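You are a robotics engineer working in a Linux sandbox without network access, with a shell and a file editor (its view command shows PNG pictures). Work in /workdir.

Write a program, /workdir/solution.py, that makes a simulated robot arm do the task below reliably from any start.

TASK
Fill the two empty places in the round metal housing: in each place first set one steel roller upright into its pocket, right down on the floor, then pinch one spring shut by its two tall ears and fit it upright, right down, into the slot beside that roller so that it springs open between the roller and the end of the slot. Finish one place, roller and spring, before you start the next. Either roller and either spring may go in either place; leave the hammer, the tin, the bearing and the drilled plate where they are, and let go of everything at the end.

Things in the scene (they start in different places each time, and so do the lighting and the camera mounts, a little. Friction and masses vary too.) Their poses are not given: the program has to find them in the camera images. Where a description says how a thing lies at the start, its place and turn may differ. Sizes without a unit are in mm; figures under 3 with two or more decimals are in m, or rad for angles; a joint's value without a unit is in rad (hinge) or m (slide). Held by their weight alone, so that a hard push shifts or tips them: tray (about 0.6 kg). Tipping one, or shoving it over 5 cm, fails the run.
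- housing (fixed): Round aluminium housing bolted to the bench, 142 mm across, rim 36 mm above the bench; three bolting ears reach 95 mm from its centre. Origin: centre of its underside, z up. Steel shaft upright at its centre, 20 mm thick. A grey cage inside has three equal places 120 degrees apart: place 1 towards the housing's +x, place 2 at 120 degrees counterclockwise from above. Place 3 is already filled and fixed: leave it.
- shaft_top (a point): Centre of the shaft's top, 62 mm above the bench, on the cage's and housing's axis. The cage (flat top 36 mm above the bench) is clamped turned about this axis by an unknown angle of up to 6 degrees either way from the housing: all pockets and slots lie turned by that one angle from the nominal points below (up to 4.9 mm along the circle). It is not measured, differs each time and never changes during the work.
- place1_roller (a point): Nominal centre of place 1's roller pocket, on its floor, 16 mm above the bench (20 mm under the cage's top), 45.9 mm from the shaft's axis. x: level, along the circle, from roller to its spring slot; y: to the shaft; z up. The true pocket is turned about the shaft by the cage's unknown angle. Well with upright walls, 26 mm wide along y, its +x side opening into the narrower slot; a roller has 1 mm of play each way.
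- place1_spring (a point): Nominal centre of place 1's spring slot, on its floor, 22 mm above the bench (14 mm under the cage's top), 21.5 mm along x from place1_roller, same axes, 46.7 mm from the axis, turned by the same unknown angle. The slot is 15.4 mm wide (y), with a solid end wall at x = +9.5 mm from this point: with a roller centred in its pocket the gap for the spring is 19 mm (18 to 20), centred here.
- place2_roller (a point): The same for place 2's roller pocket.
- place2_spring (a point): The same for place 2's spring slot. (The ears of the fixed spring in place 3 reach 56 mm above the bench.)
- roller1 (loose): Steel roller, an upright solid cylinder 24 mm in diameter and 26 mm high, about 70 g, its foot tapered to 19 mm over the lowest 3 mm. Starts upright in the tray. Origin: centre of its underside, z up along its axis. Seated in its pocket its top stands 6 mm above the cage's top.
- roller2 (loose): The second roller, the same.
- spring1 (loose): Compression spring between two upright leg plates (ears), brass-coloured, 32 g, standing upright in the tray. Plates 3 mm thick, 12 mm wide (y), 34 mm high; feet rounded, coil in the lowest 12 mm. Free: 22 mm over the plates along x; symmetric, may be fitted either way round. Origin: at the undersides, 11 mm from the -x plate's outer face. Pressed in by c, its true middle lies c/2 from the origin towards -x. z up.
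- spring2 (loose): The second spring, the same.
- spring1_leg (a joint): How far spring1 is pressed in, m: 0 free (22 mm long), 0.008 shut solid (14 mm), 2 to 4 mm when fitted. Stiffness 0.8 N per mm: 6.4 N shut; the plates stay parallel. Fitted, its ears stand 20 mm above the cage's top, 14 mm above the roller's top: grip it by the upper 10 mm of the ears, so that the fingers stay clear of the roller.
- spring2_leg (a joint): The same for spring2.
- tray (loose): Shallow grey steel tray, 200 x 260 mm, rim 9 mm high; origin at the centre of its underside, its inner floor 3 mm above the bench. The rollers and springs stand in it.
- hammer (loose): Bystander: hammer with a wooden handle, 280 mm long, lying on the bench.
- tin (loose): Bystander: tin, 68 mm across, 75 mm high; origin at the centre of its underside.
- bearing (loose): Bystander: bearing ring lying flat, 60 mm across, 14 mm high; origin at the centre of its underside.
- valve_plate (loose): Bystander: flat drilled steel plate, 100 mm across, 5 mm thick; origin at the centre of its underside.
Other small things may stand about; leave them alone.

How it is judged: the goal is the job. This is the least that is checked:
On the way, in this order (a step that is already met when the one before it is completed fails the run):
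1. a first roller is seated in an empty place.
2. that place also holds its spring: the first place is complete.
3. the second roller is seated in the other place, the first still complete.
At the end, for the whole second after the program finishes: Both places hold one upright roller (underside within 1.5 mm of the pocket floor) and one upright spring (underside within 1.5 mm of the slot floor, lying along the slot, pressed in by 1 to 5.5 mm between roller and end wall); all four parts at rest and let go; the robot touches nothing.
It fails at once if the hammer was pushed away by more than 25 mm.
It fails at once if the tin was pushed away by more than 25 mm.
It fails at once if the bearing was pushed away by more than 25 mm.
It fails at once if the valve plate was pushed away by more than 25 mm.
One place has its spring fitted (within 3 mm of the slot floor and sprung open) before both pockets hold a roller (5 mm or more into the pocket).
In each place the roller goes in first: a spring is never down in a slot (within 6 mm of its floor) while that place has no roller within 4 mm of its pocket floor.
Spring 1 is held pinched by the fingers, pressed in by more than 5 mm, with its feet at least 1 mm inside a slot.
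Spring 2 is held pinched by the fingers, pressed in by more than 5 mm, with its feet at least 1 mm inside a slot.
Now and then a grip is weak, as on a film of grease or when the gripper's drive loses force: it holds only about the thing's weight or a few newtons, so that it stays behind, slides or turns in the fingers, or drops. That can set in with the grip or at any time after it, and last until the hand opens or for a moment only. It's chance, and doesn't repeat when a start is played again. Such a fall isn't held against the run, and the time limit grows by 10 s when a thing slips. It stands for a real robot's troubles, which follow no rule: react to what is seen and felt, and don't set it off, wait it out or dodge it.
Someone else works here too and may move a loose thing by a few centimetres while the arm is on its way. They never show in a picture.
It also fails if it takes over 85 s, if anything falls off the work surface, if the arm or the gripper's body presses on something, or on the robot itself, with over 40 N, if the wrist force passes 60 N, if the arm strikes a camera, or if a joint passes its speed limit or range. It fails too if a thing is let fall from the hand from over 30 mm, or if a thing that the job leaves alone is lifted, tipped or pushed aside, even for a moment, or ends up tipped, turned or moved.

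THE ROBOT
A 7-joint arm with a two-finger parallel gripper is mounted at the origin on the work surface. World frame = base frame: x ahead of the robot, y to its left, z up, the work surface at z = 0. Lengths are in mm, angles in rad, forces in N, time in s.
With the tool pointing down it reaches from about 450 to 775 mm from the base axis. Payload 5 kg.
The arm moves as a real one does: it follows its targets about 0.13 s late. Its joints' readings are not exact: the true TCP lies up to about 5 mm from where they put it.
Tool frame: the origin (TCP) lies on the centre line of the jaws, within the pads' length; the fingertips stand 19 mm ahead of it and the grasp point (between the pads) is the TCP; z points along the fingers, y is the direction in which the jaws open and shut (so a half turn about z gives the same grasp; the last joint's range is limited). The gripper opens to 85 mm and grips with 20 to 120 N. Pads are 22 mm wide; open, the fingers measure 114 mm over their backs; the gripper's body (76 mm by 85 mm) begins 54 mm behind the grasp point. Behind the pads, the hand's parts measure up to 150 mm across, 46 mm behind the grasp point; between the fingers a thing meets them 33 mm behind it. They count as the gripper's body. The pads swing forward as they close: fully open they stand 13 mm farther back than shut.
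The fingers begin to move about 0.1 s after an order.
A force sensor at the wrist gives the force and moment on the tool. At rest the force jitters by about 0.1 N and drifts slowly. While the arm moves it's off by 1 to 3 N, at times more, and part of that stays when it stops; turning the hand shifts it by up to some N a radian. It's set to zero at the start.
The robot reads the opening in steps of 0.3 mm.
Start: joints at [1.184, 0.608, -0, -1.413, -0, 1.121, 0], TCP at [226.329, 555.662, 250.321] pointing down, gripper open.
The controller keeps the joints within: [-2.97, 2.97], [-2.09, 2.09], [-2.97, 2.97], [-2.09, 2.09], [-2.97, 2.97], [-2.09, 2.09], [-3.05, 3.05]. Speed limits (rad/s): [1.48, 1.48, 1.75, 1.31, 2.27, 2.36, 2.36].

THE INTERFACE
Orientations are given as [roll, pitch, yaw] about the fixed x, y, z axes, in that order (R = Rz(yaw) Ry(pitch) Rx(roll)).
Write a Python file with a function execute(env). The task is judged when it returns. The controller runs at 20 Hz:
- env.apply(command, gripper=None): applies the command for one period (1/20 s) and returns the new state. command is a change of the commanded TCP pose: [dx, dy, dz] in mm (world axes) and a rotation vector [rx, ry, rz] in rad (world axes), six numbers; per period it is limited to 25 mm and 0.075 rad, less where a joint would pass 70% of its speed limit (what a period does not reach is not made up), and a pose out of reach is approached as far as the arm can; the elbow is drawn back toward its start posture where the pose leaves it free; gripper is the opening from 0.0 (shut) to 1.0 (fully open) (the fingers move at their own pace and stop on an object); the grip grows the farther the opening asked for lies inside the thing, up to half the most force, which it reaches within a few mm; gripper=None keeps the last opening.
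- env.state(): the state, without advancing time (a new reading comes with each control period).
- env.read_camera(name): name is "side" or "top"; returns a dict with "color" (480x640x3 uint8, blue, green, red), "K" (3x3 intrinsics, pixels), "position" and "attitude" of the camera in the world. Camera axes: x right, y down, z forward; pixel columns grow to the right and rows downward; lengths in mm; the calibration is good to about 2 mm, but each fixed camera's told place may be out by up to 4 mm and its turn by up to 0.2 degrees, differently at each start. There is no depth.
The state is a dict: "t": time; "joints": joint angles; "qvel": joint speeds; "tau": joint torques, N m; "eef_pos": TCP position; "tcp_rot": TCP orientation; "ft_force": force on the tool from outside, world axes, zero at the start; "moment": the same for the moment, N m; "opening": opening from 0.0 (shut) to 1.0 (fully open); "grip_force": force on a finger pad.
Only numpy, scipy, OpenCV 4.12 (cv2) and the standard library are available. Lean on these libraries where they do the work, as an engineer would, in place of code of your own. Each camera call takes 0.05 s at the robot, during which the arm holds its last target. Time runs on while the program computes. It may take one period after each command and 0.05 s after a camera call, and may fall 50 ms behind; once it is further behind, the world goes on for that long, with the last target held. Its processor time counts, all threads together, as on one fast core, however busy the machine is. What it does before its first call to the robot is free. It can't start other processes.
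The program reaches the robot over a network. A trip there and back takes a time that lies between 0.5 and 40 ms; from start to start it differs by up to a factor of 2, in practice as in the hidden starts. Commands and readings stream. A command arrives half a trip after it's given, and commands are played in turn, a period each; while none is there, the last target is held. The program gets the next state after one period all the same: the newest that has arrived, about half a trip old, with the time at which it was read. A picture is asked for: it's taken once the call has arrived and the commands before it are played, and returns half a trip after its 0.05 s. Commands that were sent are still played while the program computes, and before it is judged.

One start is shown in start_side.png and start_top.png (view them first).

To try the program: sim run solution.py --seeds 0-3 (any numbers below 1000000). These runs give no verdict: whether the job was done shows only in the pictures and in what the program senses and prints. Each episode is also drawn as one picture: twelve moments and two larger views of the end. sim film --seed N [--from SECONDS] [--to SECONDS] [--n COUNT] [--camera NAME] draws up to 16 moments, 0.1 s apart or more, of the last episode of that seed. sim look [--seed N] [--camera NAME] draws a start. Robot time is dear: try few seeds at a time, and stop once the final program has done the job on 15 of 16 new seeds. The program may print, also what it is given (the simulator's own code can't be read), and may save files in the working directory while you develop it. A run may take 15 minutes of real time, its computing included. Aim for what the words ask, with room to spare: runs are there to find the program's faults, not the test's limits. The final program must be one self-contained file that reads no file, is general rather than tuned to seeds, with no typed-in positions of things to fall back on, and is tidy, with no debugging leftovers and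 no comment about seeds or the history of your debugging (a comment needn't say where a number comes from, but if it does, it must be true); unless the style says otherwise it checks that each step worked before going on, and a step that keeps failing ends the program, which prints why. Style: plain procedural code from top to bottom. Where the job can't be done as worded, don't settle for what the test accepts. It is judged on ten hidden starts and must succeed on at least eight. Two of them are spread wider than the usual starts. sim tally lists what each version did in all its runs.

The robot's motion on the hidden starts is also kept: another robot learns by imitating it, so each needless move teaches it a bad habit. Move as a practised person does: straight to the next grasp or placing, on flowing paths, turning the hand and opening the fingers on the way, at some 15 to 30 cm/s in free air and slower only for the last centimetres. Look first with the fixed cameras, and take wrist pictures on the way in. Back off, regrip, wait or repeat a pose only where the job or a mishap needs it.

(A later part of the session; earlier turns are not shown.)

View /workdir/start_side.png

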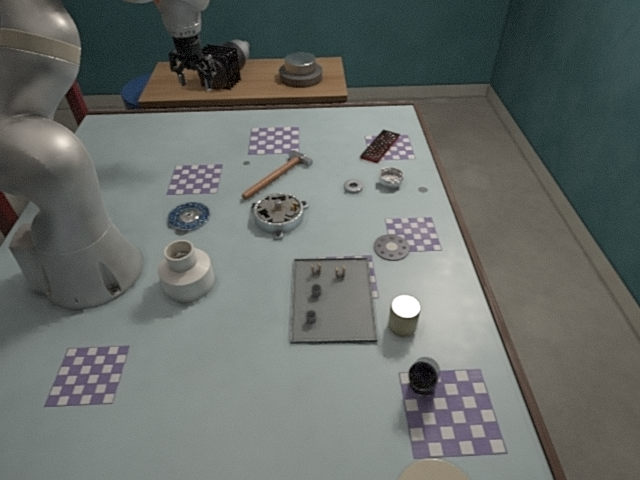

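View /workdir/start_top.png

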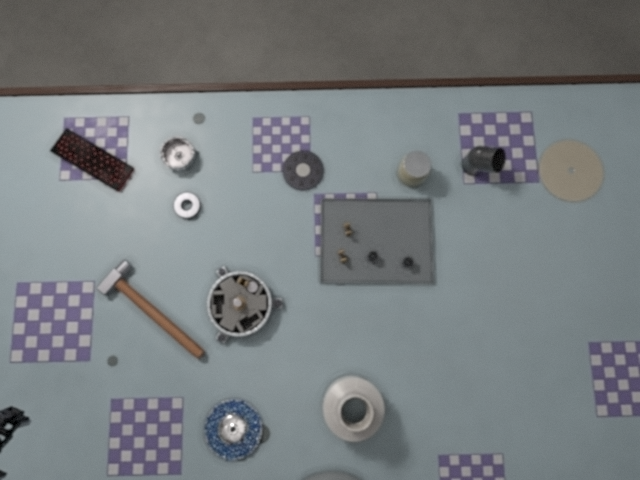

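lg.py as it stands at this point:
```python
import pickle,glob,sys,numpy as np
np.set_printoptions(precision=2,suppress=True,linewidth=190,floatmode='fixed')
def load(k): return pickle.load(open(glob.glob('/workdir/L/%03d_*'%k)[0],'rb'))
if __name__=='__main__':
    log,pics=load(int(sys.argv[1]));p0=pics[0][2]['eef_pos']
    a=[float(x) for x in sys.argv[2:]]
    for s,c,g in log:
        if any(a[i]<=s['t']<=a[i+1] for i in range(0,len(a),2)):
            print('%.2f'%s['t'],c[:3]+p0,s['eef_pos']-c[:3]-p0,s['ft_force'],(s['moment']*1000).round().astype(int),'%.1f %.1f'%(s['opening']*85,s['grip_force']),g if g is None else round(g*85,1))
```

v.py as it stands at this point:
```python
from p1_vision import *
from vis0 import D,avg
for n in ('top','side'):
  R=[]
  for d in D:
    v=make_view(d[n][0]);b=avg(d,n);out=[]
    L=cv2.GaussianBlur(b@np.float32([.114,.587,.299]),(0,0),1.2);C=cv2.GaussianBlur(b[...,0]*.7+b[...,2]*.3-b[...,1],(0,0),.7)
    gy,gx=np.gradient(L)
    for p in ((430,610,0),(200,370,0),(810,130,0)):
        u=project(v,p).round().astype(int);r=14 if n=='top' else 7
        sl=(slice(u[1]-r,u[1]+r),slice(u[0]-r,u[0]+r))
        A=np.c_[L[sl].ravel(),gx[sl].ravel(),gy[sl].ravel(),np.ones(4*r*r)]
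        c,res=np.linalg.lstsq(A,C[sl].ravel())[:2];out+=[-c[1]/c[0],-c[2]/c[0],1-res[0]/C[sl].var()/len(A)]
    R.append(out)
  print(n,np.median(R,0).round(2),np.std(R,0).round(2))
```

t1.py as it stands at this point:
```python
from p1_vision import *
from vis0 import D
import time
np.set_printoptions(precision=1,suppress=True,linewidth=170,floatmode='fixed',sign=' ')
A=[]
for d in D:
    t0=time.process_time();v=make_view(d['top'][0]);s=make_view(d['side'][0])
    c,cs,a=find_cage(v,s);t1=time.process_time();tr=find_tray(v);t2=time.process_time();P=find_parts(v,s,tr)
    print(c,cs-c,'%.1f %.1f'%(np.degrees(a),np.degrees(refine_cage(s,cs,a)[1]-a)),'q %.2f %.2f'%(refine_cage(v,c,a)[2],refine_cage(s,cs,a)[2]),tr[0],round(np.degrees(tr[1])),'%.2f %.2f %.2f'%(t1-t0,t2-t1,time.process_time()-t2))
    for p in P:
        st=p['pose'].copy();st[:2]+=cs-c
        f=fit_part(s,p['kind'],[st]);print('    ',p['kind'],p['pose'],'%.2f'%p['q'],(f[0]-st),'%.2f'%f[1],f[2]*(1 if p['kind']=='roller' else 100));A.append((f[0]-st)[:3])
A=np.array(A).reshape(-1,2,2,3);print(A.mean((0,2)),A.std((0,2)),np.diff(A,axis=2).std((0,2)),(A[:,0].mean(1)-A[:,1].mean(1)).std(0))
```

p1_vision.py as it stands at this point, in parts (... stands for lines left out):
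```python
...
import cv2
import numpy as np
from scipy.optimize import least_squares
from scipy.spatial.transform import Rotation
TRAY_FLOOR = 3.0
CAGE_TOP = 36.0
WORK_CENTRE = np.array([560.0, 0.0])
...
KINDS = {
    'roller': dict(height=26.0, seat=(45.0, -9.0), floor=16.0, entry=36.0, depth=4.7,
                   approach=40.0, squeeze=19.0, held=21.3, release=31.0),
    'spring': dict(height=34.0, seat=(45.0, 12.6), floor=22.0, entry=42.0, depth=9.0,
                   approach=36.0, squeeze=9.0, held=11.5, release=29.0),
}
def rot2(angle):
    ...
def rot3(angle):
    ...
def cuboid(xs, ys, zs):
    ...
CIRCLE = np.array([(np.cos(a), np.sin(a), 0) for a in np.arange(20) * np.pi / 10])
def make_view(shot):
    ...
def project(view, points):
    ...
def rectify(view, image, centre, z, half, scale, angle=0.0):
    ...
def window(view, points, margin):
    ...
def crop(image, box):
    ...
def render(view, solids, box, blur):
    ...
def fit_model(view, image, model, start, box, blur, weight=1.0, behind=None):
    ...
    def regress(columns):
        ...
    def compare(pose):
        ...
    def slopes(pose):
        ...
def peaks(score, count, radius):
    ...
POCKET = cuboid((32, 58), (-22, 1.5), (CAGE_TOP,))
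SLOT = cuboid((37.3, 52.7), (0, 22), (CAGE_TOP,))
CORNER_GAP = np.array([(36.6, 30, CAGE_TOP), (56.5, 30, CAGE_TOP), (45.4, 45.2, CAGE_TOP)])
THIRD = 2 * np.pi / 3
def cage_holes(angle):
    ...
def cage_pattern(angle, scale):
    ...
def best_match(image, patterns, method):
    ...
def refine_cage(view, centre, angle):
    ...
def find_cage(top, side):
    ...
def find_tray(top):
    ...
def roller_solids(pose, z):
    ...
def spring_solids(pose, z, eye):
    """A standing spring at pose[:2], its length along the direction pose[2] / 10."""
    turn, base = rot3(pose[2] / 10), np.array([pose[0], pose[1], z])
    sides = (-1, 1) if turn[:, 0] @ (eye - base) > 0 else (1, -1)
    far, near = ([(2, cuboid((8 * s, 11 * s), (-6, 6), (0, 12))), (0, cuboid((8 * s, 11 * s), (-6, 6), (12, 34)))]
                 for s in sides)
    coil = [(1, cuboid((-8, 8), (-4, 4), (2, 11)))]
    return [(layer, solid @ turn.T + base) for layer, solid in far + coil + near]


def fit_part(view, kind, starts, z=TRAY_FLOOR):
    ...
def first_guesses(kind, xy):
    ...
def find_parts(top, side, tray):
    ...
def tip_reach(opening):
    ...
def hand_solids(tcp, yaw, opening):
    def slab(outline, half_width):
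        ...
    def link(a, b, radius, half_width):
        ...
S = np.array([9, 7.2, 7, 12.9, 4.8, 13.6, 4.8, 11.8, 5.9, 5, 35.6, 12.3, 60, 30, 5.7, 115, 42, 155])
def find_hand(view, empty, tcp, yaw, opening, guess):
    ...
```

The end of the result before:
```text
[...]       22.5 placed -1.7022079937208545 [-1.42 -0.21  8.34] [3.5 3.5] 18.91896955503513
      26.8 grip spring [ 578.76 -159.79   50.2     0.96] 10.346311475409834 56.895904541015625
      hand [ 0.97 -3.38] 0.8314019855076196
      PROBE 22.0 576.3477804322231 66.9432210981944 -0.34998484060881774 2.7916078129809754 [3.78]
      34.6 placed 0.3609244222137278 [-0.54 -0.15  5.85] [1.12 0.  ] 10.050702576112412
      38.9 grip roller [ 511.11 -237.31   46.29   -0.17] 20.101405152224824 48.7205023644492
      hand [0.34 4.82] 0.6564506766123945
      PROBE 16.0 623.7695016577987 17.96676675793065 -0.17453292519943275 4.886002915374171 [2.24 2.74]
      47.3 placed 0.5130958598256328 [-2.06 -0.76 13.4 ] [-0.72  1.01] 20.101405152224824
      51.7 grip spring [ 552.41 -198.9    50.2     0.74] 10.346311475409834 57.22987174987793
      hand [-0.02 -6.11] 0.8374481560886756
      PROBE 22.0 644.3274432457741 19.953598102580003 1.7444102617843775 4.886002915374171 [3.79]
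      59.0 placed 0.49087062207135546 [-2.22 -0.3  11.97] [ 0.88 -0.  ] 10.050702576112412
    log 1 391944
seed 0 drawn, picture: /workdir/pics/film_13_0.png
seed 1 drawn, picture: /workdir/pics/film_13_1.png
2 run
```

```bash
cd /workdir; python3 lg.py 1 7.3 11.5 | awk 'NR%2'; python3 lg.py 1 11.5 23 | awk 'NR%10==0'; cat > v.py <<'E'
from lg import *
from p1_vision import *
ims=[]
for k in (2,1):
  log,pics=load(k)
  for n,c,s,i in pics[2:]:
    if n!='side':continue
    v=make_view(c);u=project(v,s['eef_pos']).round().astype(int)
    im=cv2.resize(np.clip((c['color'][u[1]-32:u[1]+38,u[0]-35:u[0]+35]/255)**.7*290,0,255).astype(np.uint8),None,fx=4.5,fy=4.5,interpolation=cv2.INTER_CUBIC)
    cv2.putText(im,'%d %.1f'%(k,s['t']),(5,20),0,.6,(0,255,255));ims.append(im)
ims+=[ims[0]*0]*(30-len(ims))
cv2.imwrite('o1.png',np.vstack([np.hstack(ims[i:i+6]) for i in range(0,30,6)]))
E
python3 v.py
```

View /workdir/o1.png

```text
7.34 [ 602.99 -221.94   46.29] [ 0.01  0.01 -0.03] [ 0.11  0.70 -0.00] [ 3  6 -9] 39.9 0.0 33.0
7.44 [ 602.99 -221.94   46.29] [ 0.00  0.00 -0.00] [-0.07  0.37 -0.01] [-1  6  5] 33.7 0.0 26.0
7.54 [ 602.99 -221.94   46.29] [-0.01  0.01 -0.00] [ 0.05  0.42 -0.16] [  3 -21  -5] 26.6 0.0 19.0
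7.64 [ 602.99 -221.94   46.29] [ 0.07 -0.02  0.14] [-1.58  0.61 10.46] [106 440   5] 20.4 46.2 None
7.74 [ 602.99 -221.94   46.29] [ 0.10 -0.04  0.25] [-0.95  0.87  7.34] [105 326  -5] 20.1 50.0 None
7.84 [ 602.99 -221.94   48.19] [ 0.09 -0.03 -1.67] [0.07 0.57 3.08] [ 4 46 -3] 20.1 50.1 None
7.94 [ 602.99 -221.94   59.19] [ -0.12   0.05 -11.17] [ 0.85  0.21 -1.40] [ -4  -8 -15] 22.8 6.5 None
8.04 [ 603.01 -221.86   79.29] [ -0.22   0.02 -22.95] [-0.28  0.70 -2.22] [ -1  -3 -10] 19.2 0.0 None
8.14 [ 603.50 -219.37  100.88] [ -0.56  -2.39 -27.91] [ 0.60  0.72 -0.34] [-22  -8 -12] 18.9 0.0 None
8.24 [ 605.22 -210.32  116.25] [ -1.70  -9.59 -23.06] [-0.39  0.02  0.08] [-51  11  -9] 18.9 0.0 None
8.34 [ 608.14 -192.92  121.15] [ -3.12 -19.96 -11.22] [ 0.08 -1.60  1.48] [-86  13 -10] 18.9 0.0 None
8.44 [ 611.39 -168.57  121.29] [ -3.88 -29.72  -2.94] [ 0.13 -0.83  1.00] [-82   0 -11] 18.9 0.0 None
8.54 [ 613.89 -141.30  121.29] [ -3.36 -35.29  -0.60] [ 0.30  0.15 -0.28] [-60 -17  -5] 18.9 0.0 None
8.64 [ 615.19 -113.96  121.29] [ -1.98 -36.74  -0.12] [ 0.07  0.26 -0.11] [-25 -14   1] 18.9 0.0 None
8.74 [615.28 -86.77 121.29] [ -0.37 -36.86  -0.02] [ 0.88 -0.01 -0.53] [ -6 -16 -16] 18.9 0.0 None
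8.84 [614.17 -59.79 121.29] [  1.24 -36.66   0.01] [ 1.26 -0.38  0.54] [ -1 -24  -7] 18.9 0.0 None
8.94 [611.90 -33.06 121.29] [  2.83 -36.34   0.01] [-0.13  0.75 -0.93] [  3 -24  -9] 18.9 0.0 None
9.04 [608.46  -6.64 121.29] [  4.41 -35.93   0.01] [ 1.20  0.21 -0.70] [ -2 -30  -8] 18.9 0.0 None
9.14 [603.90  19.42 121.29] [  5.95 -35.46   0.01] [0.50 1.06 0.55] [  3 -20 -17] 18.9 0.0 None
9.24 [598.36  44.51 121.29] [  7.33 -34.36   0.01] [1.23 0.94 0.44] [  7 -22 -15] 18.9 0.0 None
9.34 [592.94  65.17 119.91] [  7.60 -29.76   1.35] [0.03 0.55 0.27] [28 -7 -7] 18.9 0.0 None
9.44 [589.00  78.54 113.06] [  6.23 -21.25   7.02] [0.02 1.90 1.64] [ 67   8 -10] 18.9 0.0 None
9.54 [587.13  84.50 101.25] [  3.76 -11.51  13.62] [0.01 2.51 1.25] [ 87   6 -16] 18.9 0.0 None
9.64 [586.77  85.61  89.96] [ 1.51 -3.99 15.10] [0.08 1.40 0.09] [69  7 -6] 18.9 0.0 None
9.74 [586.77  85.61  84.14] [ 0.33 -0.88 10.04] [ 0.56  0.90 -0.08] [ 42   0 -12] 18.9 0.0 None
9.84 [586.77  85.61  83.29] [-0.04 -0.18  3.56] [ 0.44  0.53 -0.57] [ 0 -7 -7] 18.9 0.0 None
9.94 [586.77  85.61  83.29] [-0.08 -0.05  0.79] [ 0.10  0.63 -0.62] [-3 -5 -3] 18.9 0.0 None
10.11 [586.39  85.85  83.29] [ 0.35 -0.23  0.06] [0.24 0.50 0.15] [-2 -7 -2] 18.9 0.0 None
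10.21 [585.19  86.61  83.29] [ 1.25 -0.80  0.01] [0.78 0.29 0.14] [-14 -17 -17] 18.9 0.0 None
10.31 [584.81  86.85  83.29] [ 0.78 -0.49  0.00] [ 0.65  0.51 -0.13] [ -4   3 -15] 18.9 0.0 None
10.41 [584.81  86.85  83.29] [ 0.20 -0.11  0.01] [0.48 0.59 0.22] [  0 -15  -7] 18.9 0.0 None
10.51 [584.81  86.85  81.69] [ 0.06 -0.01  1.47] [0.91 0.61 0.50] [  8 -10 -18] 18.9 0.0 None
10.61 [584.81  86.85  80.09] [ 0.03 -0.01  2.03] [ 1.00  0.64 -0.21] [  1  -1 -11] 18.9 0.0 None
10.71 [584.81  86.85  79.29] [-0.01 -0.00  1.41] [0.58 0.47 0.07] [-2 -1 -8] 18.9 0.0 None
10.81 [584.81  86.85  78.49] [-0.00  0.01  1.16] [0.48 0.55 0.05] [-10  -8 -16] 18.9 0.0 None
10.91 [584.81  86.85  77.69] [-0.00  0.01  1.10] [0.89 0.75 0.21] [ -3 -15 -23] 18.9 0.0 None
11.01 [584.81  86.85  76.89] [0.00 0.01 1.10] [ 0.57  0.64 -0.00] [ 10 -13 -14] 18.9 0.0 None
11.11 [584.81  86.85  76.09] [0.00 0.01 1.09] [ 0.65  0.90 -0.07] [  3 -10 -11] 18.9 0.0 None
11.21 [584.81  86.85  74.89] [0.00 0.01 1.50] [0.47 0.47 0.27] [ 12 -11 -17] 18.9 0.0 None
11.31 [584.81  86.85  73.29] [0.01 0.01 2.01] [0.42 0.61 0.13] [  0  -2 -17] 18.9 0.0 None
11.41 [584.81  86.85  71.69] [0.01 0.00 2.15] [ 0.77  0.61 -0.19] [  3 -15   2] 18.9 0.0 None
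11.96 [584.24  87.05  69.29] [ 0.43 -0.16  0.01] [ 0.50  0.32 -0.00] [-1 -5 -4] 18.9 0.0 None
12.46 [582.36  87.74  69.29] [ 0.51 -0.18  0.01] [0.24 0.39 0.42] [ -6   4 -12] 18.9 0.0 None
12.96 [580.49  88.42  69.29] [ 0.50 -0.18  0.00] [0.54 0.79 0.35] [11 -1  1] 18.9 0.0 None
13.46 [578.61  89.11  69.29] [ 0.51 -0.19  0.00] [0.76 0.72 0.40] [  2 -13 -20] 18.9 0.0 None
13.96 [578.23  89.25  69.29] [-0.36  0.09  0.01] [ 0.51  1.01 -0.19] [ -2 -14  -4] 18.9 0.0 None
14.46 [579.92  88.63  69.29] [-0.52  0.19  0.00] [ 0.16  0.97 -0.45] [ 6 -7 -8] 18.9 0.0 None
14.96 [581.80  87.94  69.29] [-0.51  0.18  0.01] [ 0.22  0.87 -0.11] [ 5  0 -3] 18.9 0.0 None
15.46 [583.68  87.26  69.29] [-0.51  0.19  0.01] [ 0.43  0.40 -0.01] [  4  -4 -15] 18.9 0.0 None
15.96 [585.56  86.57  69.29] [-0.51  0.19  0.00] [-0.25  0.67 -0.01] [-6 -5  8] 18.9 0.0 None
16.46 [581.61  88.01  69.29] [ 1.98 -0.73 -0.00] [ 0.31  0.51 -0.12] [ 6 -7 -5] 18.9 0.0 None
16.96 [581.04  86.73  69.29] [0.18 0.50 0.00] [0.31 0.63 0.22] [-7 -4  0] 18.9 0.0 None
17.46 [580.35  84.85  69.29] [0.18 0.52 0.00] [0.57 0.76 0.24] [  8  -9 -11] 18.9 0.0 None
17.96 [579.67  82.98  69.29] [0.18 0.51 0.00] [ 0.34  1.13 -0.15] [ 10 -10 -15] 18.9 0.0 None
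18.46 [578.98  81.10  69.29] [0.18 0.52 0.00] [0.13 0.32 0.37] [  5   0 -11] 18.9 0.0 None
18.96 [579.32  82.04  69.29] [-0.17 -0.45  0.01] [ 0.80  0.13 -0.03] [-2 -3 -8] 18.9 0.0 None
19.46 [580.01  83.92  69.29] [-0.19 -0.51  0.00] [ 0.89  0.16 -0.04] [-10  -6 -17] 18.9 0.0 None
19.96 [580.69  85.79  69.29] [-0.18 -0.51  0.01] [0.26 0.32 0.01] [  6   3 -17] 18.9 0.0 None
20.46 [581.38  87.67  69.29] [-0.19 -0.51  0.01] [ 0.57  0.46 -0.48] [ 2 -8  1] 18.9 0.0 None
20.96 [581.52  88.05  69.29] [0.14 0.35 0.00] [ 0.30  0.29 -0.14] [-12  -2  -5] 18.9 0.0 None
21.46 [580.32  84.76  68.49] [0.05 0.14 0.80] [0.14 0.75 0.41] [ 0 -4 -2] 18.9 0.0 None
21.96 [580.32  84.76  60.49] [-0.01 -0.00  2.18] [ 0.04  0.54 -0.18] [ 1 -1  0] 18.9 0.0 None
22.46 [580.32  84.76  57.54] [ 0.04  0.01 -0.09] [-4.27 -0.08 21.60] [-225 1311  -37] 18.9 10.7 None
22.96 [580.32  84.76  61.93] [-0.04  0.00 -4.09] [0.42 1.02 0.05] [  4 -13 -13] 31.0 0.0 None
```

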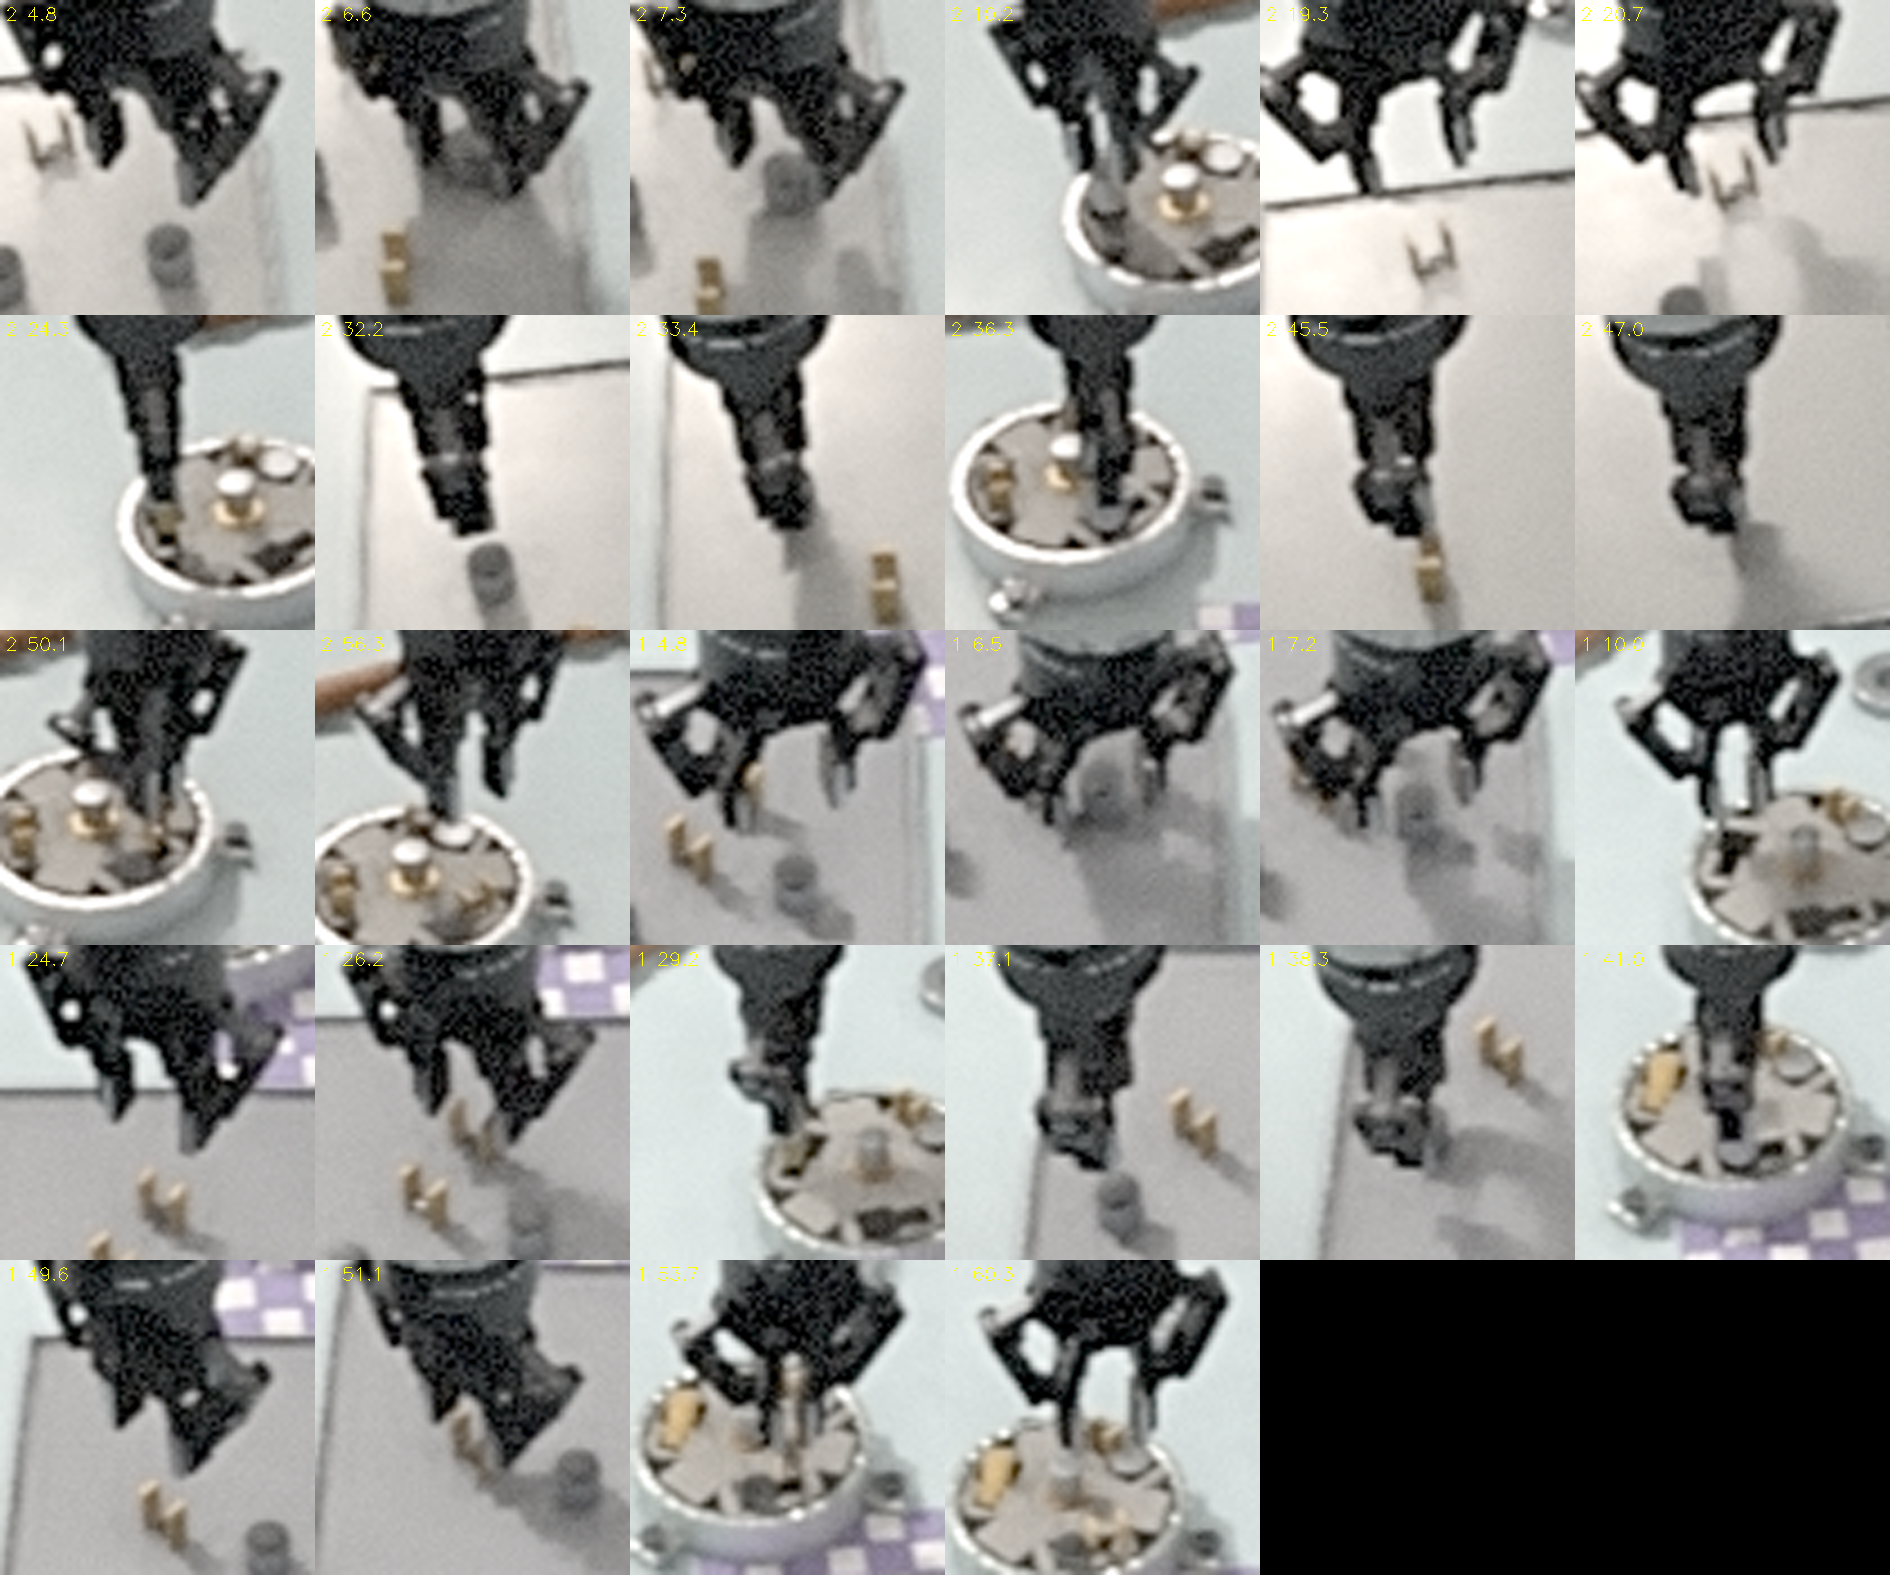

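```bash
cd /workdir; python3 lg.py 1 7.6 8.2; python3 lg.py 2 15.2 17.2 28.7 30.1;  sim film --seed 1 --from 7.7 --to 8.8 --n 6 --camera side; sim tally
```

```text
7.64 [ 602.99 -221.94   46.29] [ 0.07 -0.02  0.14] [-1.58  0.61 10.46] [106 440   5] 20.4 46.2 None
7.69 [ 602.99 -221.94   46.29] [ 0.10 -0.04  0.24] [-1.13  0.81  7.03] [114 333  -7] 20.1 50.0 None
7.74 [ 602.99 -221.94   46.29] [ 0.10 -0.04  0.25] [-0.95  0.87  7.34] [105 326  -5] 20.1 50.0 None
7.79 [ 602.99 -221.94   46.54] [ 0.11 -0.03  0.00] [-1.07  0.74  7.18] [102 313  -4] 20.1 50.0 None
7.84 [ 602.99 -221.94   48.19] [ 0.09 -0.03 -1.67] [0.07 0.57 3.08] [ 4 46 -3] 20.1 50.1 None
7.89 [ 602.99 -221.94   52.28] [ 0.01 -0.00 -5.51] [ 0.54  0.30 -1.76] [  3 -17 -15] 21.3 23.3 None
7.94 [ 602.99 -221.94   59.19] [ -0.12   0.05 -11.17] [ 0.85  0.21 -1.40] [ -4  -8 -15] 22.8 6.5 None
7.99 [ 602.99 -221.94   68.54] [ -0.19   0.08 -17.47] [ 0.52  0.87 -0.83] [ 21 -19  -6] 21.9 0.0 None
8.04 [ 603.01 -221.86   79.29] [ -0.22   0.02 -22.95] [-0.28  0.70 -2.22] [ -1  -3 -10] 19.2 0.0 None
8.09 [ 603.14 -221.21   90.29] [ -0.32  -0.64 -26.47] [ 0.19  0.70 -1.44] [-19 -12   3] 18.9 0.0 None
8.14 [ 603.50 -219.37  100.88] [ -0.56  -2.39 -27.91] [ 0.60  0.72 -0.34] [-22  -8 -12] 18.9 0.0 None
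8.19 [ 604.19 -215.85  109.84] [ -1.04  -5.40 -26.80] [ 0.24  1.11 -0.92] [-33   0   2] 18.9 0.0 None
15.20 [470.42 106.95  68.56] [ 0.06 -0.54 -0.02] [-0.23 -0.69 -0.69] [-91 -19  -4] 20.1 49.9 None
15.25 [470.39 107.15  68.56] [ 0.07 -0.57 -0.01] [ 0.16 -1.20 -0.51] [-270  -67    0] 20.1 49.9 None
15.30 [470.54 106.16  68.56] [-0.10  0.57 -0.01] [ 0.43 -2.11 -0.66] [-456 -122    3] 20.1 50.0 None
15.35 [470.54 106.16  68.56] [-0.07  0.47 -0.01] [ 0.19 -1.74 -0.85] [-345  -56    9] 20.1 49.9 None
15.40 [470.54 106.16  68.56] [-0.07  0.29 -0.02] [-0.16 -0.89 -1.07] [-154  -11    1] 20.1 49.9 None
15.45 [470.54 106.16  68.56] [-0.05  0.14 -0.02] [-0.00 -0.23 -0.98] [-34  -1  -3] 20.1 49.9 None
15.50 [470.54 106.13  68.56] [-0.04  0.10 -0.02] [-0.13 -0.42 -1.01] [-14   7   2] 20.1 49.9 None
15.55 [470.56 105.98  68.56] [-0.05  0.20 -0.02] [-0.26 -0.49 -1.24] [-6  3  9] 20.1 49.9 None
15.60 [470.60 105.71  68.56] [-0.09  0.42 -0.02] [-0.19 -0.52 -0.92] [-14   7  12] 20.1 49.9 None
15.65 [470.64 105.44  68.56] [-0.12  0.58 -0.02] [ 0.17 -0.39 -1.09] [-18 -14  -3] 20.1 49.9 None
15.70 [470.66 105.29  68.56] [-0.11  0.54 -0.02] [ 0.05 -0.01 -0.89] [ 3 -8 -1] 20.1 49.9 None
15.75 [470.67 105.26  68.56] [-0.08  0.36 -0.02] [ 0.37 -0.18 -1.14] [ -7 -20   4] 20.1 49.9 None
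15.80 [470.67 105.26  68.56] [-0.06  0.18 -0.02] [ 0.06  0.11 -1.29] [ -8 -15  -5] 20.1 49.9 None
15.85 [470.67 105.26  68.56] [-0.03  0.09 -0.02] [-0.10  0.09 -0.95] [-12   0  14] 20.1 49.9 None
15.90 [470.67 105.26  67.76] [-0.04  0.03  0.78] [-0.04  0.07 -1.09] [-5 -6 -7] 20.1 49.9 None
15.95 [470.67 105.26  66.96] [-0.01  0.01  1.44] [-0.00  0.35 -0.79] [ 1 -3  2] 20.1 49.9 None
16.00 [470.67 105.26  66.16] [-0.00  0.01  1.82] [-0.02  0.24 -0.72] [  1  -3 -10] 20.1 49.9 None
16.05 [470.67 105.26  65.36] [-0.01  0.01  2.00] [-0.16 -0.06 -0.82] [-9  8 -3] 20.1 49.9 None
16.10 [470.67 105.26  64.56] [-0.02  0.00  2.08] [ 0.25  0.30 -0.89] [ 0 -2  1] 20.1 49.9 None
16.15 [470.67 105.26  63.76] [-0.03 -0.00  2.12] [-0.02  0.09 -1.24] [2 0 2] 20.1 49.9 None
16.20 [470.67 105.26  62.96] [-0.02 -0.01  2.14] [ 0.05 -0.19 -1.20] [-8 -5  8] 20.1 49.9 None
16.25 [470.67 105.26  62.16] [-0.03 -0.00  2.15] [ 0.05 -0.16 -0.59] [-12  18  12] 20.1 49.9 None
16.30 [470.67 105.26  61.36] [-0.03 -0.00  2.15] [-0.01 -0.23 -1.01] [-2  0 -4] 20.1 49.9 None
16.35 [470.67 105.26  60.56] [-0.03 -0.01  2.15] [-0.49 -0.16 -0.52] [-11  15  -1] 20.1 49.9 None
16.40 [470.67 105.26  59.76] [-0.03 -0.01  2.15] [-0.65 -0.23 -0.85] [-12   5  -3] 20.1 49.9 None
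16.45 [470.67 105.26  58.96] [-0.03 -0.00  2.15] [-0.09 -0.02 -1.05] [  3 -18   2] 20.1 49.9 None
16.50 [470.67 105.26  58.56] [-0.03  0.01  1.75] [ 0.34  0.30 -1.13] [  2 -24  -1] 20.1 49.9 None
16.55 [470.67 105.26  58.16] [-0.03 -0.01  1.42] [ 0.09  0.46 -1.09] [ 10  -3 -11] 20.1 49.9 None
16.60 [470.67 105.26  57.76] [-0.04 -0.01  1.23] [ 0.06  0.15 -0.95] [  5 -17  -4] 20.1 49.9 None
16.65 [470.67 105.26  57.36] [-0.02 -0.01  1.18] [-1.68 -0.37 12.59] [-123  388    2] 20.1 51.4 None
16.70 [470.67 105.26  58.48] [ 0.08  0.01 -0.17] [-4.89 -0.59 27.14] [-176 1084    3] 20.1 53.2 None
16.75 [470.67 105.26  58.48] [ 0.11  0.02 -0.16] [-5.07 -0.65 24.19] [-224  978  -10] 20.1 53.1 22.8
16.80 [470.67 105.26  58.48] [0.14 0.03 0.00] [-2.27 -0.35 13.50] [-125  526    7] 20.1 51.8 25.6
16.85 [470.67 105.26  58.48] [ 0.09  0.02 -0.01] [-0.10  0.37 -1.02] [ 0 -9 -7] 22.5 11.4 28.3
16.90 [470.67 105.26  58.48] [ 0.02  0.00 -0.04] [ 0.21  0.25 -0.20] [-3 -8  1] 25.1 0.0 31.0
16.95 [470.67 105.26  58.48] [-0.00  0.00 -0.03] [ 0.12  0.02 -0.25] [  0 -13   5] 27.8 0.0 None
17.00 [470.67 105.26  58.48] [ 0.00  0.00 -0.01] [ 0.07  0.02 -0.14] [ 0 -9  3] 30.4 0.0 None
17.05 [470.67 105.26  58.48] [-0.01  0.00 -0.01] [ 0.10 -0.03 -0.27] [  2 -15  -9] 31.0 0.0 None
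17.10 [470.67 105.26  58.66] [-0.00 -0.01 -0.18] [ 0.17  0.22 -0.15] [-2 -9 -4] 31.0 0.0 None
17.15 [470.67 105.26  59.83] [-0.01  0.00 -1.31] [-0.14 -0.08 -0.35] [-11  -9  -9] 31.0 0.0 None
17.20 [470.67 105.26  62.72] [-0.03 -0.00 -3.94] [ 0.18 -0.11 -0.84] [ 2 -9 -4] 31.0 0.0 None
28.72 [473.97  84.22  72.47] [ 0.26  0.03 -0.05] [ 0.73 -0.45 -0.44] [-27  39 -19] 10.1 56.7 None
28.77 [473.97  84.22  72.47] [ 0.13  0.02 -0.03] [ 0.85 -0.55 -0.37] [ -6 -42 -17] 10.1 56.7 None
28.82 [473.93  84.22  72.47] [ 0.10  0.02 -0.01] [ 0.89 -0.46 -0.68] [-18 -34 -10] 10.1 56.7 None
28.87 [473.68  84.18  72.47] [ 0.31  0.04 -0.01] [ 0.90 -0.17 -0.37] [-15 -31 -13] 10.1 56.7 None
28.92 [473.22  84.11  72.47] [ 0.68  0.10 -0.01] [ 0.87 -0.52 -0.48] [-19 -29 -26] 10.1 56.7 None
28.97 [472.76  84.05  72.47] [ 0.95  0.14 -0.01] [ 1.15 -0.34 -0.16] [-20 -32 -14] 10.1 56.7 None
29.02 [472.51  84.01  72.47] [ 0.89  0.12 -0.01] [ 1.08 -0.34 -0.11] [-17 -31  -7] 10.1 56.7 None
29.07 [472.46  84.00  72.47] [ 0.58  0.08 -0.01] [ 0.85 -0.75 -0.32] [-11 -36 -22] 10.1 56.7 None
29.12 [472.46  84.00  72.47] [ 0.29  0.04 -0.01] [ 0.90 -0.77 -0.35] [-33 -31 -13] 10.1 56.7 None
29.17 [472.46  84.00  72.47] [ 0.14  0.02 -0.01] [ 0.77 -0.99 -0.48] [-26 -24  -5] 10.1 56.7 None
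29.22 [472.46  84.00  71.67] [0.06 0.01 0.79] [ 0.82 -0.89 -0.64] [-26 -26   5] 10.1 56.7 None
29.27 [472.46  84.00  70.87] [0.03 0.01 1.45] [ 0.85 -0.85 -0.09] [-33 -32  -9] 10.1 56.7 None
29.32 [472.46  84.00  70.07] [0.02 0.01 1.83] [ 0.72 -0.77 -0.01] [-18 -31 -13] 10.1 56.7 None
29.37 [472.46  84.00  69.27] [0.01 0.01 2.02] [ 0.78 -0.83 -0.04] [-32 -29 -11] 10.1 56.7 None
29.42 [472.46  84.00  68.87] [-0.00 -0.00  1.70] [ 0.88 -0.84 -0.26] [-35 -40  -3] 10.1 56.7 None
29.47 [472.46  84.00  68.47] [-0.01 -0.00  1.41] [ 0.91 -0.52 -0.49] [-24 -41 -10] 10.1 56.7 None
29.52 [472.46  84.00  68.07] [-0.03 -0.01  1.23] [ 0.45 -0.29 -0.44] [-23 -29   0] 10.1 56.7 None
29.57 [472.46  84.00  67.67] [-0.01  0.00  1.16] [-0.10 -0.73  7.39] [-25  65  -9] 10.1 57.3 None
29.62 [472.46  84.00  68.78] [ 0.18  0.03 -0.19] [-0.94 -0.51 19.26] [-56 263 -10] 10.3 58.4 None
29.67 [472.46  84.00  68.78] [ 0.29  0.06 -0.20] [-0.67 -0.84 16.76] [-85 295 -13] 10.1 58.2 15.0
29.72 [472.46  84.00  68.78] [ 0.22  0.04 -0.05] [-0.45 -0.84  9.90] [-67 244 -16] 10.1 57.6 19.7
29.77 [472.46  84.00  68.78] [ 0.13  0.01 -0.01] [ 0.92 -0.55  0.02] [-31 -29 -13] 13.6 6.7 24.3
29.82 [472.46  84.00  68.78] [ 0.04  0.01 -0.03] [0.32 1.77 1.29] [524  53   9] 18.3 1.6 29.0
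29.87 [472.46  84.00  68.78] [ 0.02  0.08 -0.01] [ 0.67 -0.40 -0.19] [-15 -22 -14] 23.1 0.0 None
29.92 [472.46  84.00  68.78] [ 0.00  0.02 -0.00] [ 0.67 -0.27 -0.14] [-14 -19  -2] 27.8 0.0 None
29.97 [472.46  84.00  68.78] [-0.00 -0.00 -0.00] [ 0.78 -0.21 -0.16] [-23 -40 -13] 29.0 0.0 None
30.02 [472.46  84.00  68.91] [-0.01 -0.00 -0.14] [ 0.65 -0.33 -0.27] [-19 -23 -12] 29.0 0.0 None
30.07 [472.46  84.00  69.81] [-0.02 -0.00 -1.01] [ 0.78 -0.50 -0.32] [-26 -28 -16] 29.0 0.0 None
picture: /workdir/pics/part_0_1.png
version 1, grab.py: 10 runs, on seeds 0-9; peak wrist force 0 N, highest fall 0 mm, largest shift of a thing to be left alone 0 mm
version 2, ex.py: 1 runs, on seeds 2; peak wrist force 51 N, highest fall 0 mm, largest shift of a thing to be left alone 0 mm
version 3, dev.py: 2 runs, on seeds 0-1; peak wrist force 32 N, highest fall 0 mm, largest shift of a thing to be left alone 0 mm
The program as it stands hasn't run.
```

```bash
cd /workdir; python3 - <<'E'
s=open('p1_vision.py').read()
s=s.replace("(0, cuboid((8 * s, 11 * s), (-6, 6), (12, 34)))]","(0, cuboid((8 * s, 11 * s), (-6, 6), (12, 34))), (3, cuboid((8 * s, 11 * s), (-6, 6), (33, 34)))]")
open('p1_vision.py','w').write(s)
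E
OMP_NUM_THREADS=1 python3 t1.py | grep -v roller | tail -36
cat > hand2.py <<'E'
import p1_vision as V
from p1_vision import *
from lg import *
J=[]
for k,lift,d0 in ((0,2.3,[(1.5,-1),(2.4,-1.3)]),(1,2.9,[(-1.6,-5.5),(.3,-6.2)]),(2,2.17,[(-3.3,-2),(-1.7,-1.8)])):
    log,pics=load(k);ref=make_view(pics[1][1])
    for n,c,s,i in pics[2:]:
        if n!='side' or np.abs(s['qvel']).max()>.05: continue
        g=int(s['eef_pos'][1]>0);v=make_view(c);tcp=s['eef_pos']-(0,0,lift);yaw=s['tcp_rot'][2];w=s['opening']*85+s['grip_force']/18
        sight=tcp[:2]-v['position'][:2];face=abs(np.array([np.sin(yaw),-np.cos(yaw)])@sight)/np.linalg.norm(sight)
        co=np.vstack([x for _,x in hand_solids(tcp,yaw,w)]);box=window(v,co[co[:,2]<tcp[2]+95],4)
        J.append(dict(k=k,g=2*k+g,v=v,ref=ref,tcp=tcp,yaw=yaw,w=w,box=box,face=face,t=s['t'],d0=d0[g]))
def res(j,d):
    box=j['box'];L=render(j['v'],hand_solids(j['tcp']+(*d,0),j['yaw'],j['w']),box,.6)
    u,v=np.meshgrid(np.linspace(-1,1,box[2]),np.linspace(-1,1,box[3]));b=crop(j['ref']['grey'],box)*(1-L.sum(1))
    A=np.c_[L,b,b*u.ravel(),b*v.ravel()];y=crop(j['v']['grey'],box)
    return A@np.linalg.solve(A.T@A+1e-4*np.eye(7),A.T@y)-y
def report():
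    for j in J:
        o,q=find_hand(j['v'],j['ref'],j['tcp'],j['yaw'],j['w'],np.array(j['d0']));print(j['g'],'%.1f face %.2f'%(j['t'],j['face']),j['tcp'].round(),o,'%.2f'%q)
S0=V.S.copy();n=len(S0);U=[j for j in J if j['face']<.9]
x0=np.r_[S0,np.ravel([next(j['d0'] for j in J if j['g']==g) for g in range(6)])]
def f(x):
    V.S=x[:n];return np.concatenate([res(j,x[n+2*j['g']:n+2*j['g']+2]) for j in U]+[(x[:n]-S0)*10])
x=x0+3*least_squares(lambda d:f(x0+3*d),0*x0,lambda d:3*np.array([f(x0+3*d+e)-f(x0+3*d-e) for e in .6*np.eye(len(x0))]).T/1.2,max_nfev=15,loss='soft_l1',f_scale=10).x
print(x[:n].round(1).tolist(),x[n:].reshape(-1,2));V.S=x[:n];report()
E
OMP_NUM_THREADS=1 python3 hand2.py
```

```text
[ 519.0  102.6] [-4.8 -1.2] 188.3 -0.1 q 0.88 0.86 [ 440.0 -232.0] 6 0.24 0.11 0.27
     spring [ 454.5 -292.4   16.0] 0.96 [ 0.1  1.6  0.3] 0.96 [ 29.0  34.1  21.5   5.3]
     spring [ 425.7 -158.8    4.6] 0.92 [-0.5  5.0 -0.1] 0.88 [ 12.6   2.8  13.5   7.4]
[ 620.4   67.3] [  4.0 -10.7] 159.9 -0.3 q 0.90 0.82 [ 564.0 -192.0] 174 0.19 0.10 0.28
     spring [ 546.5 -191.9   -8.2] 0.95 [-1.0  0.8 -0.6] 0.92 [ 27.3   4.0  14.4  21.5]
     spring [ 572.0 -152.1   25.3] 0.93 [ 1.1  2.8 -0.8] 0.90 [ 25.6  11.5  20.5  11.4]
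[ 490.4  154.1] [-0.8  0.1] 204.6 0.2 q 0.88 0.80 [ 552.0 -164.0] 176 0.21 0.10 0.29
     spring [ 575.6 -158.2   24.5] 0.94 [ 0.5  2.2 -0.3] 0.93 [ 21.5   9.3  16.7   9.9]
     spring [ 591.0 -100.8   14.6] 0.92 [-0.1  1.7 -0.1] 0.96 [26.5 -3.3 15.7 19.0]
[ 637.9  161.1] [-0.2  2.6] 277.0 0.1 q 0.88 0.85 [ 588.0 -200.0] 170 0.18 0.10 0.27
     spring [ 567.9 -272.9   14.0] 0.92 [-0.4  0.4 -0.2] 0.97 [ 32.5  40.9  24.5  10.6]
     spring [ 606.1 -227.8   18.0] 0.93 [ 0.2  0.4 -0.7] 0.96 [ 33.8  23.3  17.1  15.7]
[ 557.3    4.4] [ 0.7 -1.4] 25.1 -0.1 q 0.87 0.86 [ 508.0 -272.0] 162 0.19 0.10 0.31
     spring [ 532.4 -364.7   26.8] 0.95 [-0.7  8.1 -0.4] 0.94 [ 23.5   6.1  21.0  18.4]
     spring [ 492.2 -211.8    7.2] 0.85 [ 0.6  5.7 -0.9] 0.92 [ 19.0   7.1  11.3  23.2]
[ 504.2  177.4] [-1.7  1.2] 207.3 0.1 q 0.88 0.82 [ 492.0 -140.0] 22 0.21 0.11 0.33
     spring [ 461.1 -194.9   23.9] 0.95 [-0.2  4.5 -0.5] 0.94 [ 26.7  16.2  17.5   8.1]
     spring [ 443.3 -135.8   26.6] 0.94 [ 0.4  3.5  0.1] 0.88 [ 20.3   8.7  15.2  10.0]
[ 534.7   84.6] [-1.4  2.5] 264.6 0.6 q 0.88 0.84 [ 504.0 -224.0] 160 0.20 0.11 0.32
     spring [ 523.0 -143.4   -2.3] 0.95 [-0.8  3.0 -1.8] 0.90 [ 20.0   8.5  17.8  21.8]
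     spring [ 467.7 -193.1   -0.8] 0.90 [ 0.1  2.7 -0.6] 0.91 [ 15.8   4.9  12.8  20.1]
[ 492.4  147.8] [ 3.8  3.1] 312.5 -0.0 q 0.89 0.78 [ 604.0 -152.0] 178 0.21 0.11 0.29
     spring [615.1 -64.9   6.6] 0.92 [-2.6  4.9  2.4] 0.89 [ 32.0   7.2  36.8  26.9]
     spring [ 541.6 -159.3   15.1] 0.94 [-2.2  1.2  0.2] 0.93 [33.7 -3.9 10.9 15.5]
[ 581.9   74.3] [-2.1 -5.2] 101.6 0.1 q 0.87 0.74 [ 476.0 -244.0] 0 0.20 0.10 0.28
     spring [ 478.4 -333.8   -4.3] 0.93 [ 0.9  5.9 -0.0] 0.94 [ 22.6   8.5  18.0  12.3]
     spring [ 533.9 -289.9    0.2] 0.87 [ 0.3  4.1 -0.4] 0.81 [ 17.1   5.2  17.0  27.9]
[ 633.2  135.3] [-9.3  1.0] 104.4 0.4 q 0.87 0.79 [ 432.0 -324.0] 178 0.19 0.12 0.29
     spring [ 384.7 -334.5   19.8] 0.96 [ 2.8  1.9  0.1] 0.97 [ 25.9  61.3  16.5   7.7]
     spring [ 475.3 -288.0   -4.5] 0.93 [ 1.6  2.9 -0.2] 0.95 [ 16.5   3.3   9.6  11.8]
[[ 1.2 -2.2  0.8]
 [ 0.0  3.2 -0.2]] [[ 1.1  1.4  1.9]
 [ 1.2  2.0  0.7]] [[ 0.7  0.9  1.8]
 [ 1.0  2.0  0.8]] [ 0.5  0.8  1.5]
[7.8, 6.4, 9.5, 11.5, 4.9, 11.8, 4.4, 11.1, 4.4, 6.1, 35.2, 3.1, 49.5, 23.0, 6.2, 91.6, 45.3, 167.1] [[ 1.58 -0.75]
 [ 2.28 -1.06]
 [-1.28 -5.32]
 [ 0.06 -7.31]
 [-3.14 -2.12]
 [-1.54 -2.77]]
0 5.3 face 0.05 [ 527.00 -146.00   83.00] [ 1.49 -1.70] 0.90
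0 6.2 face 0.05 [ 527.00 -146.00   28.00] [ 1.44 -1.52] 0.89
0 7.8 face 0.05 [ 527.00 -146.00   19.00] [ 1.33 -1.58] 0.88
0 9.5 face 0.05 [ 527.00 -146.00   42.00] [ 1.35 -0.79] 0.91
0 10.3 face 0.05 [ 527.00 -146.00   92.00] [ 1.50 -1.00] 0.88
1 13.3 face 0.11 [459.00 166.00  92.00] [ 2.28 -1.18] 0.87
1 14.1 face 0.11 [459.00 166.00  79.00] [ 2.19 -1.19] 0.86
0 39.8 face 0.78 [ 459.00 -194.00   92.00] [ 1.88 -0.33] 0.90
0 40.6 face 0.78 [ 459.00 -194.00   45.00] [ 1.77 -0.06] 0.89
0 41.8 face 0.78 [ 460.00 -194.00   45.00] [1.64 0.25] 0.89
0 42.6 face 0.78 [ 459.00 -194.00   92.00] [ 1.85 -0.22] 0.88
1 45.7 face 0.93 [469.00 147.00 102.00] [ 2.72 -0.14] 0.86
1 63.8 face 0.93 [473.00 140.00  81.00] [1.83 0.94] 0.80
2 4.8 face 0.31 [ 599.00 -221.00  100.00] [-1.11 -5.63] 0.83
2 6.5 face 0.32 [ 603.00 -220.00   21.00] [-1.62 -5.53] 0.75
2 7.2 face 0.32 [ 603.00 -222.00   43.00] [-1.64 -6.05] 0.79
3 10.0 face 0.28 [587.00  86.00  81.00] [ 0.18 -7.14] 0.90
2 24.7 face 0.56 [ 579.00 -160.00  103.00] [-1.21 -5.23] 0.89
2 26.2 face 0.56 [ 579.00 -160.00   48.00] [-1.44 -5.08] 0.88
2 37.1 face 0.96 [ 511.00 -237.00  102.00] [-1.03 -3.02] 0.78
2 38.3 face 0.96 [ 511.00 -237.00   44.00] [-1.90 -2.49] 0.74
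3 41.0 face 0.99 [623.00  17.00  81.00] [0.12 3.45] 0.62
2 51.1 face 0.75 [ 552.00 -199.00   48.00] [-1.73 -4.78] 0.86
3 60.3 face 0.26 [644.00  20.00 137.00] [-0.01 -7.95] 0.89
4 4.8 face 0.61 [ 486.00 -230.00  100.00] [-3.15 -1.96] 0.92
4 6.6 face 0.61 [ 487.00 -229.00   21.00] [-3.56 -2.87] 0.87
4 7.3 face 0.61 [ 488.00 -230.00   43.00] [-3.60 -2.76] 0.92
5 10.2 face 0.59 [472.00 106.00  81.00] [-1.70 -1.80] 0.86
4 19.3 face 0.25 [ 425.00 -159.00  103.00] [-3.00 -1.98] 0.90
4 20.7 face 0.25 [ 425.00 -159.00   48.00] [-3.44 -1.67] 0.92
4 32.2 face 1.00 [ 406.00 -237.00  102.00] [-4.07  0.30] 0.77
4 33.4 face 1.00 [ 406.00 -237.00   44.00] [-4.70  2.16] 0.72
5 36.3 face 0.99 [537.00  62.00  81.00] [-1.51  4.95] 0.74
4 45.5 face 0.98 [ 454.00 -293.00  103.00] [-4.02  0.01] 0.71
4 47.0 face 0.98 [ 454.00 -293.00   48.00] [-4.38 -0.69] 0.71
5 50.1 face 0.61 [554.00  76.00  90.00] [-1.70 -3.46] 0.87
5 56.3 face 0.61 [553.00  76.00 136.00] [-1.50 -3.39] 0.89
```

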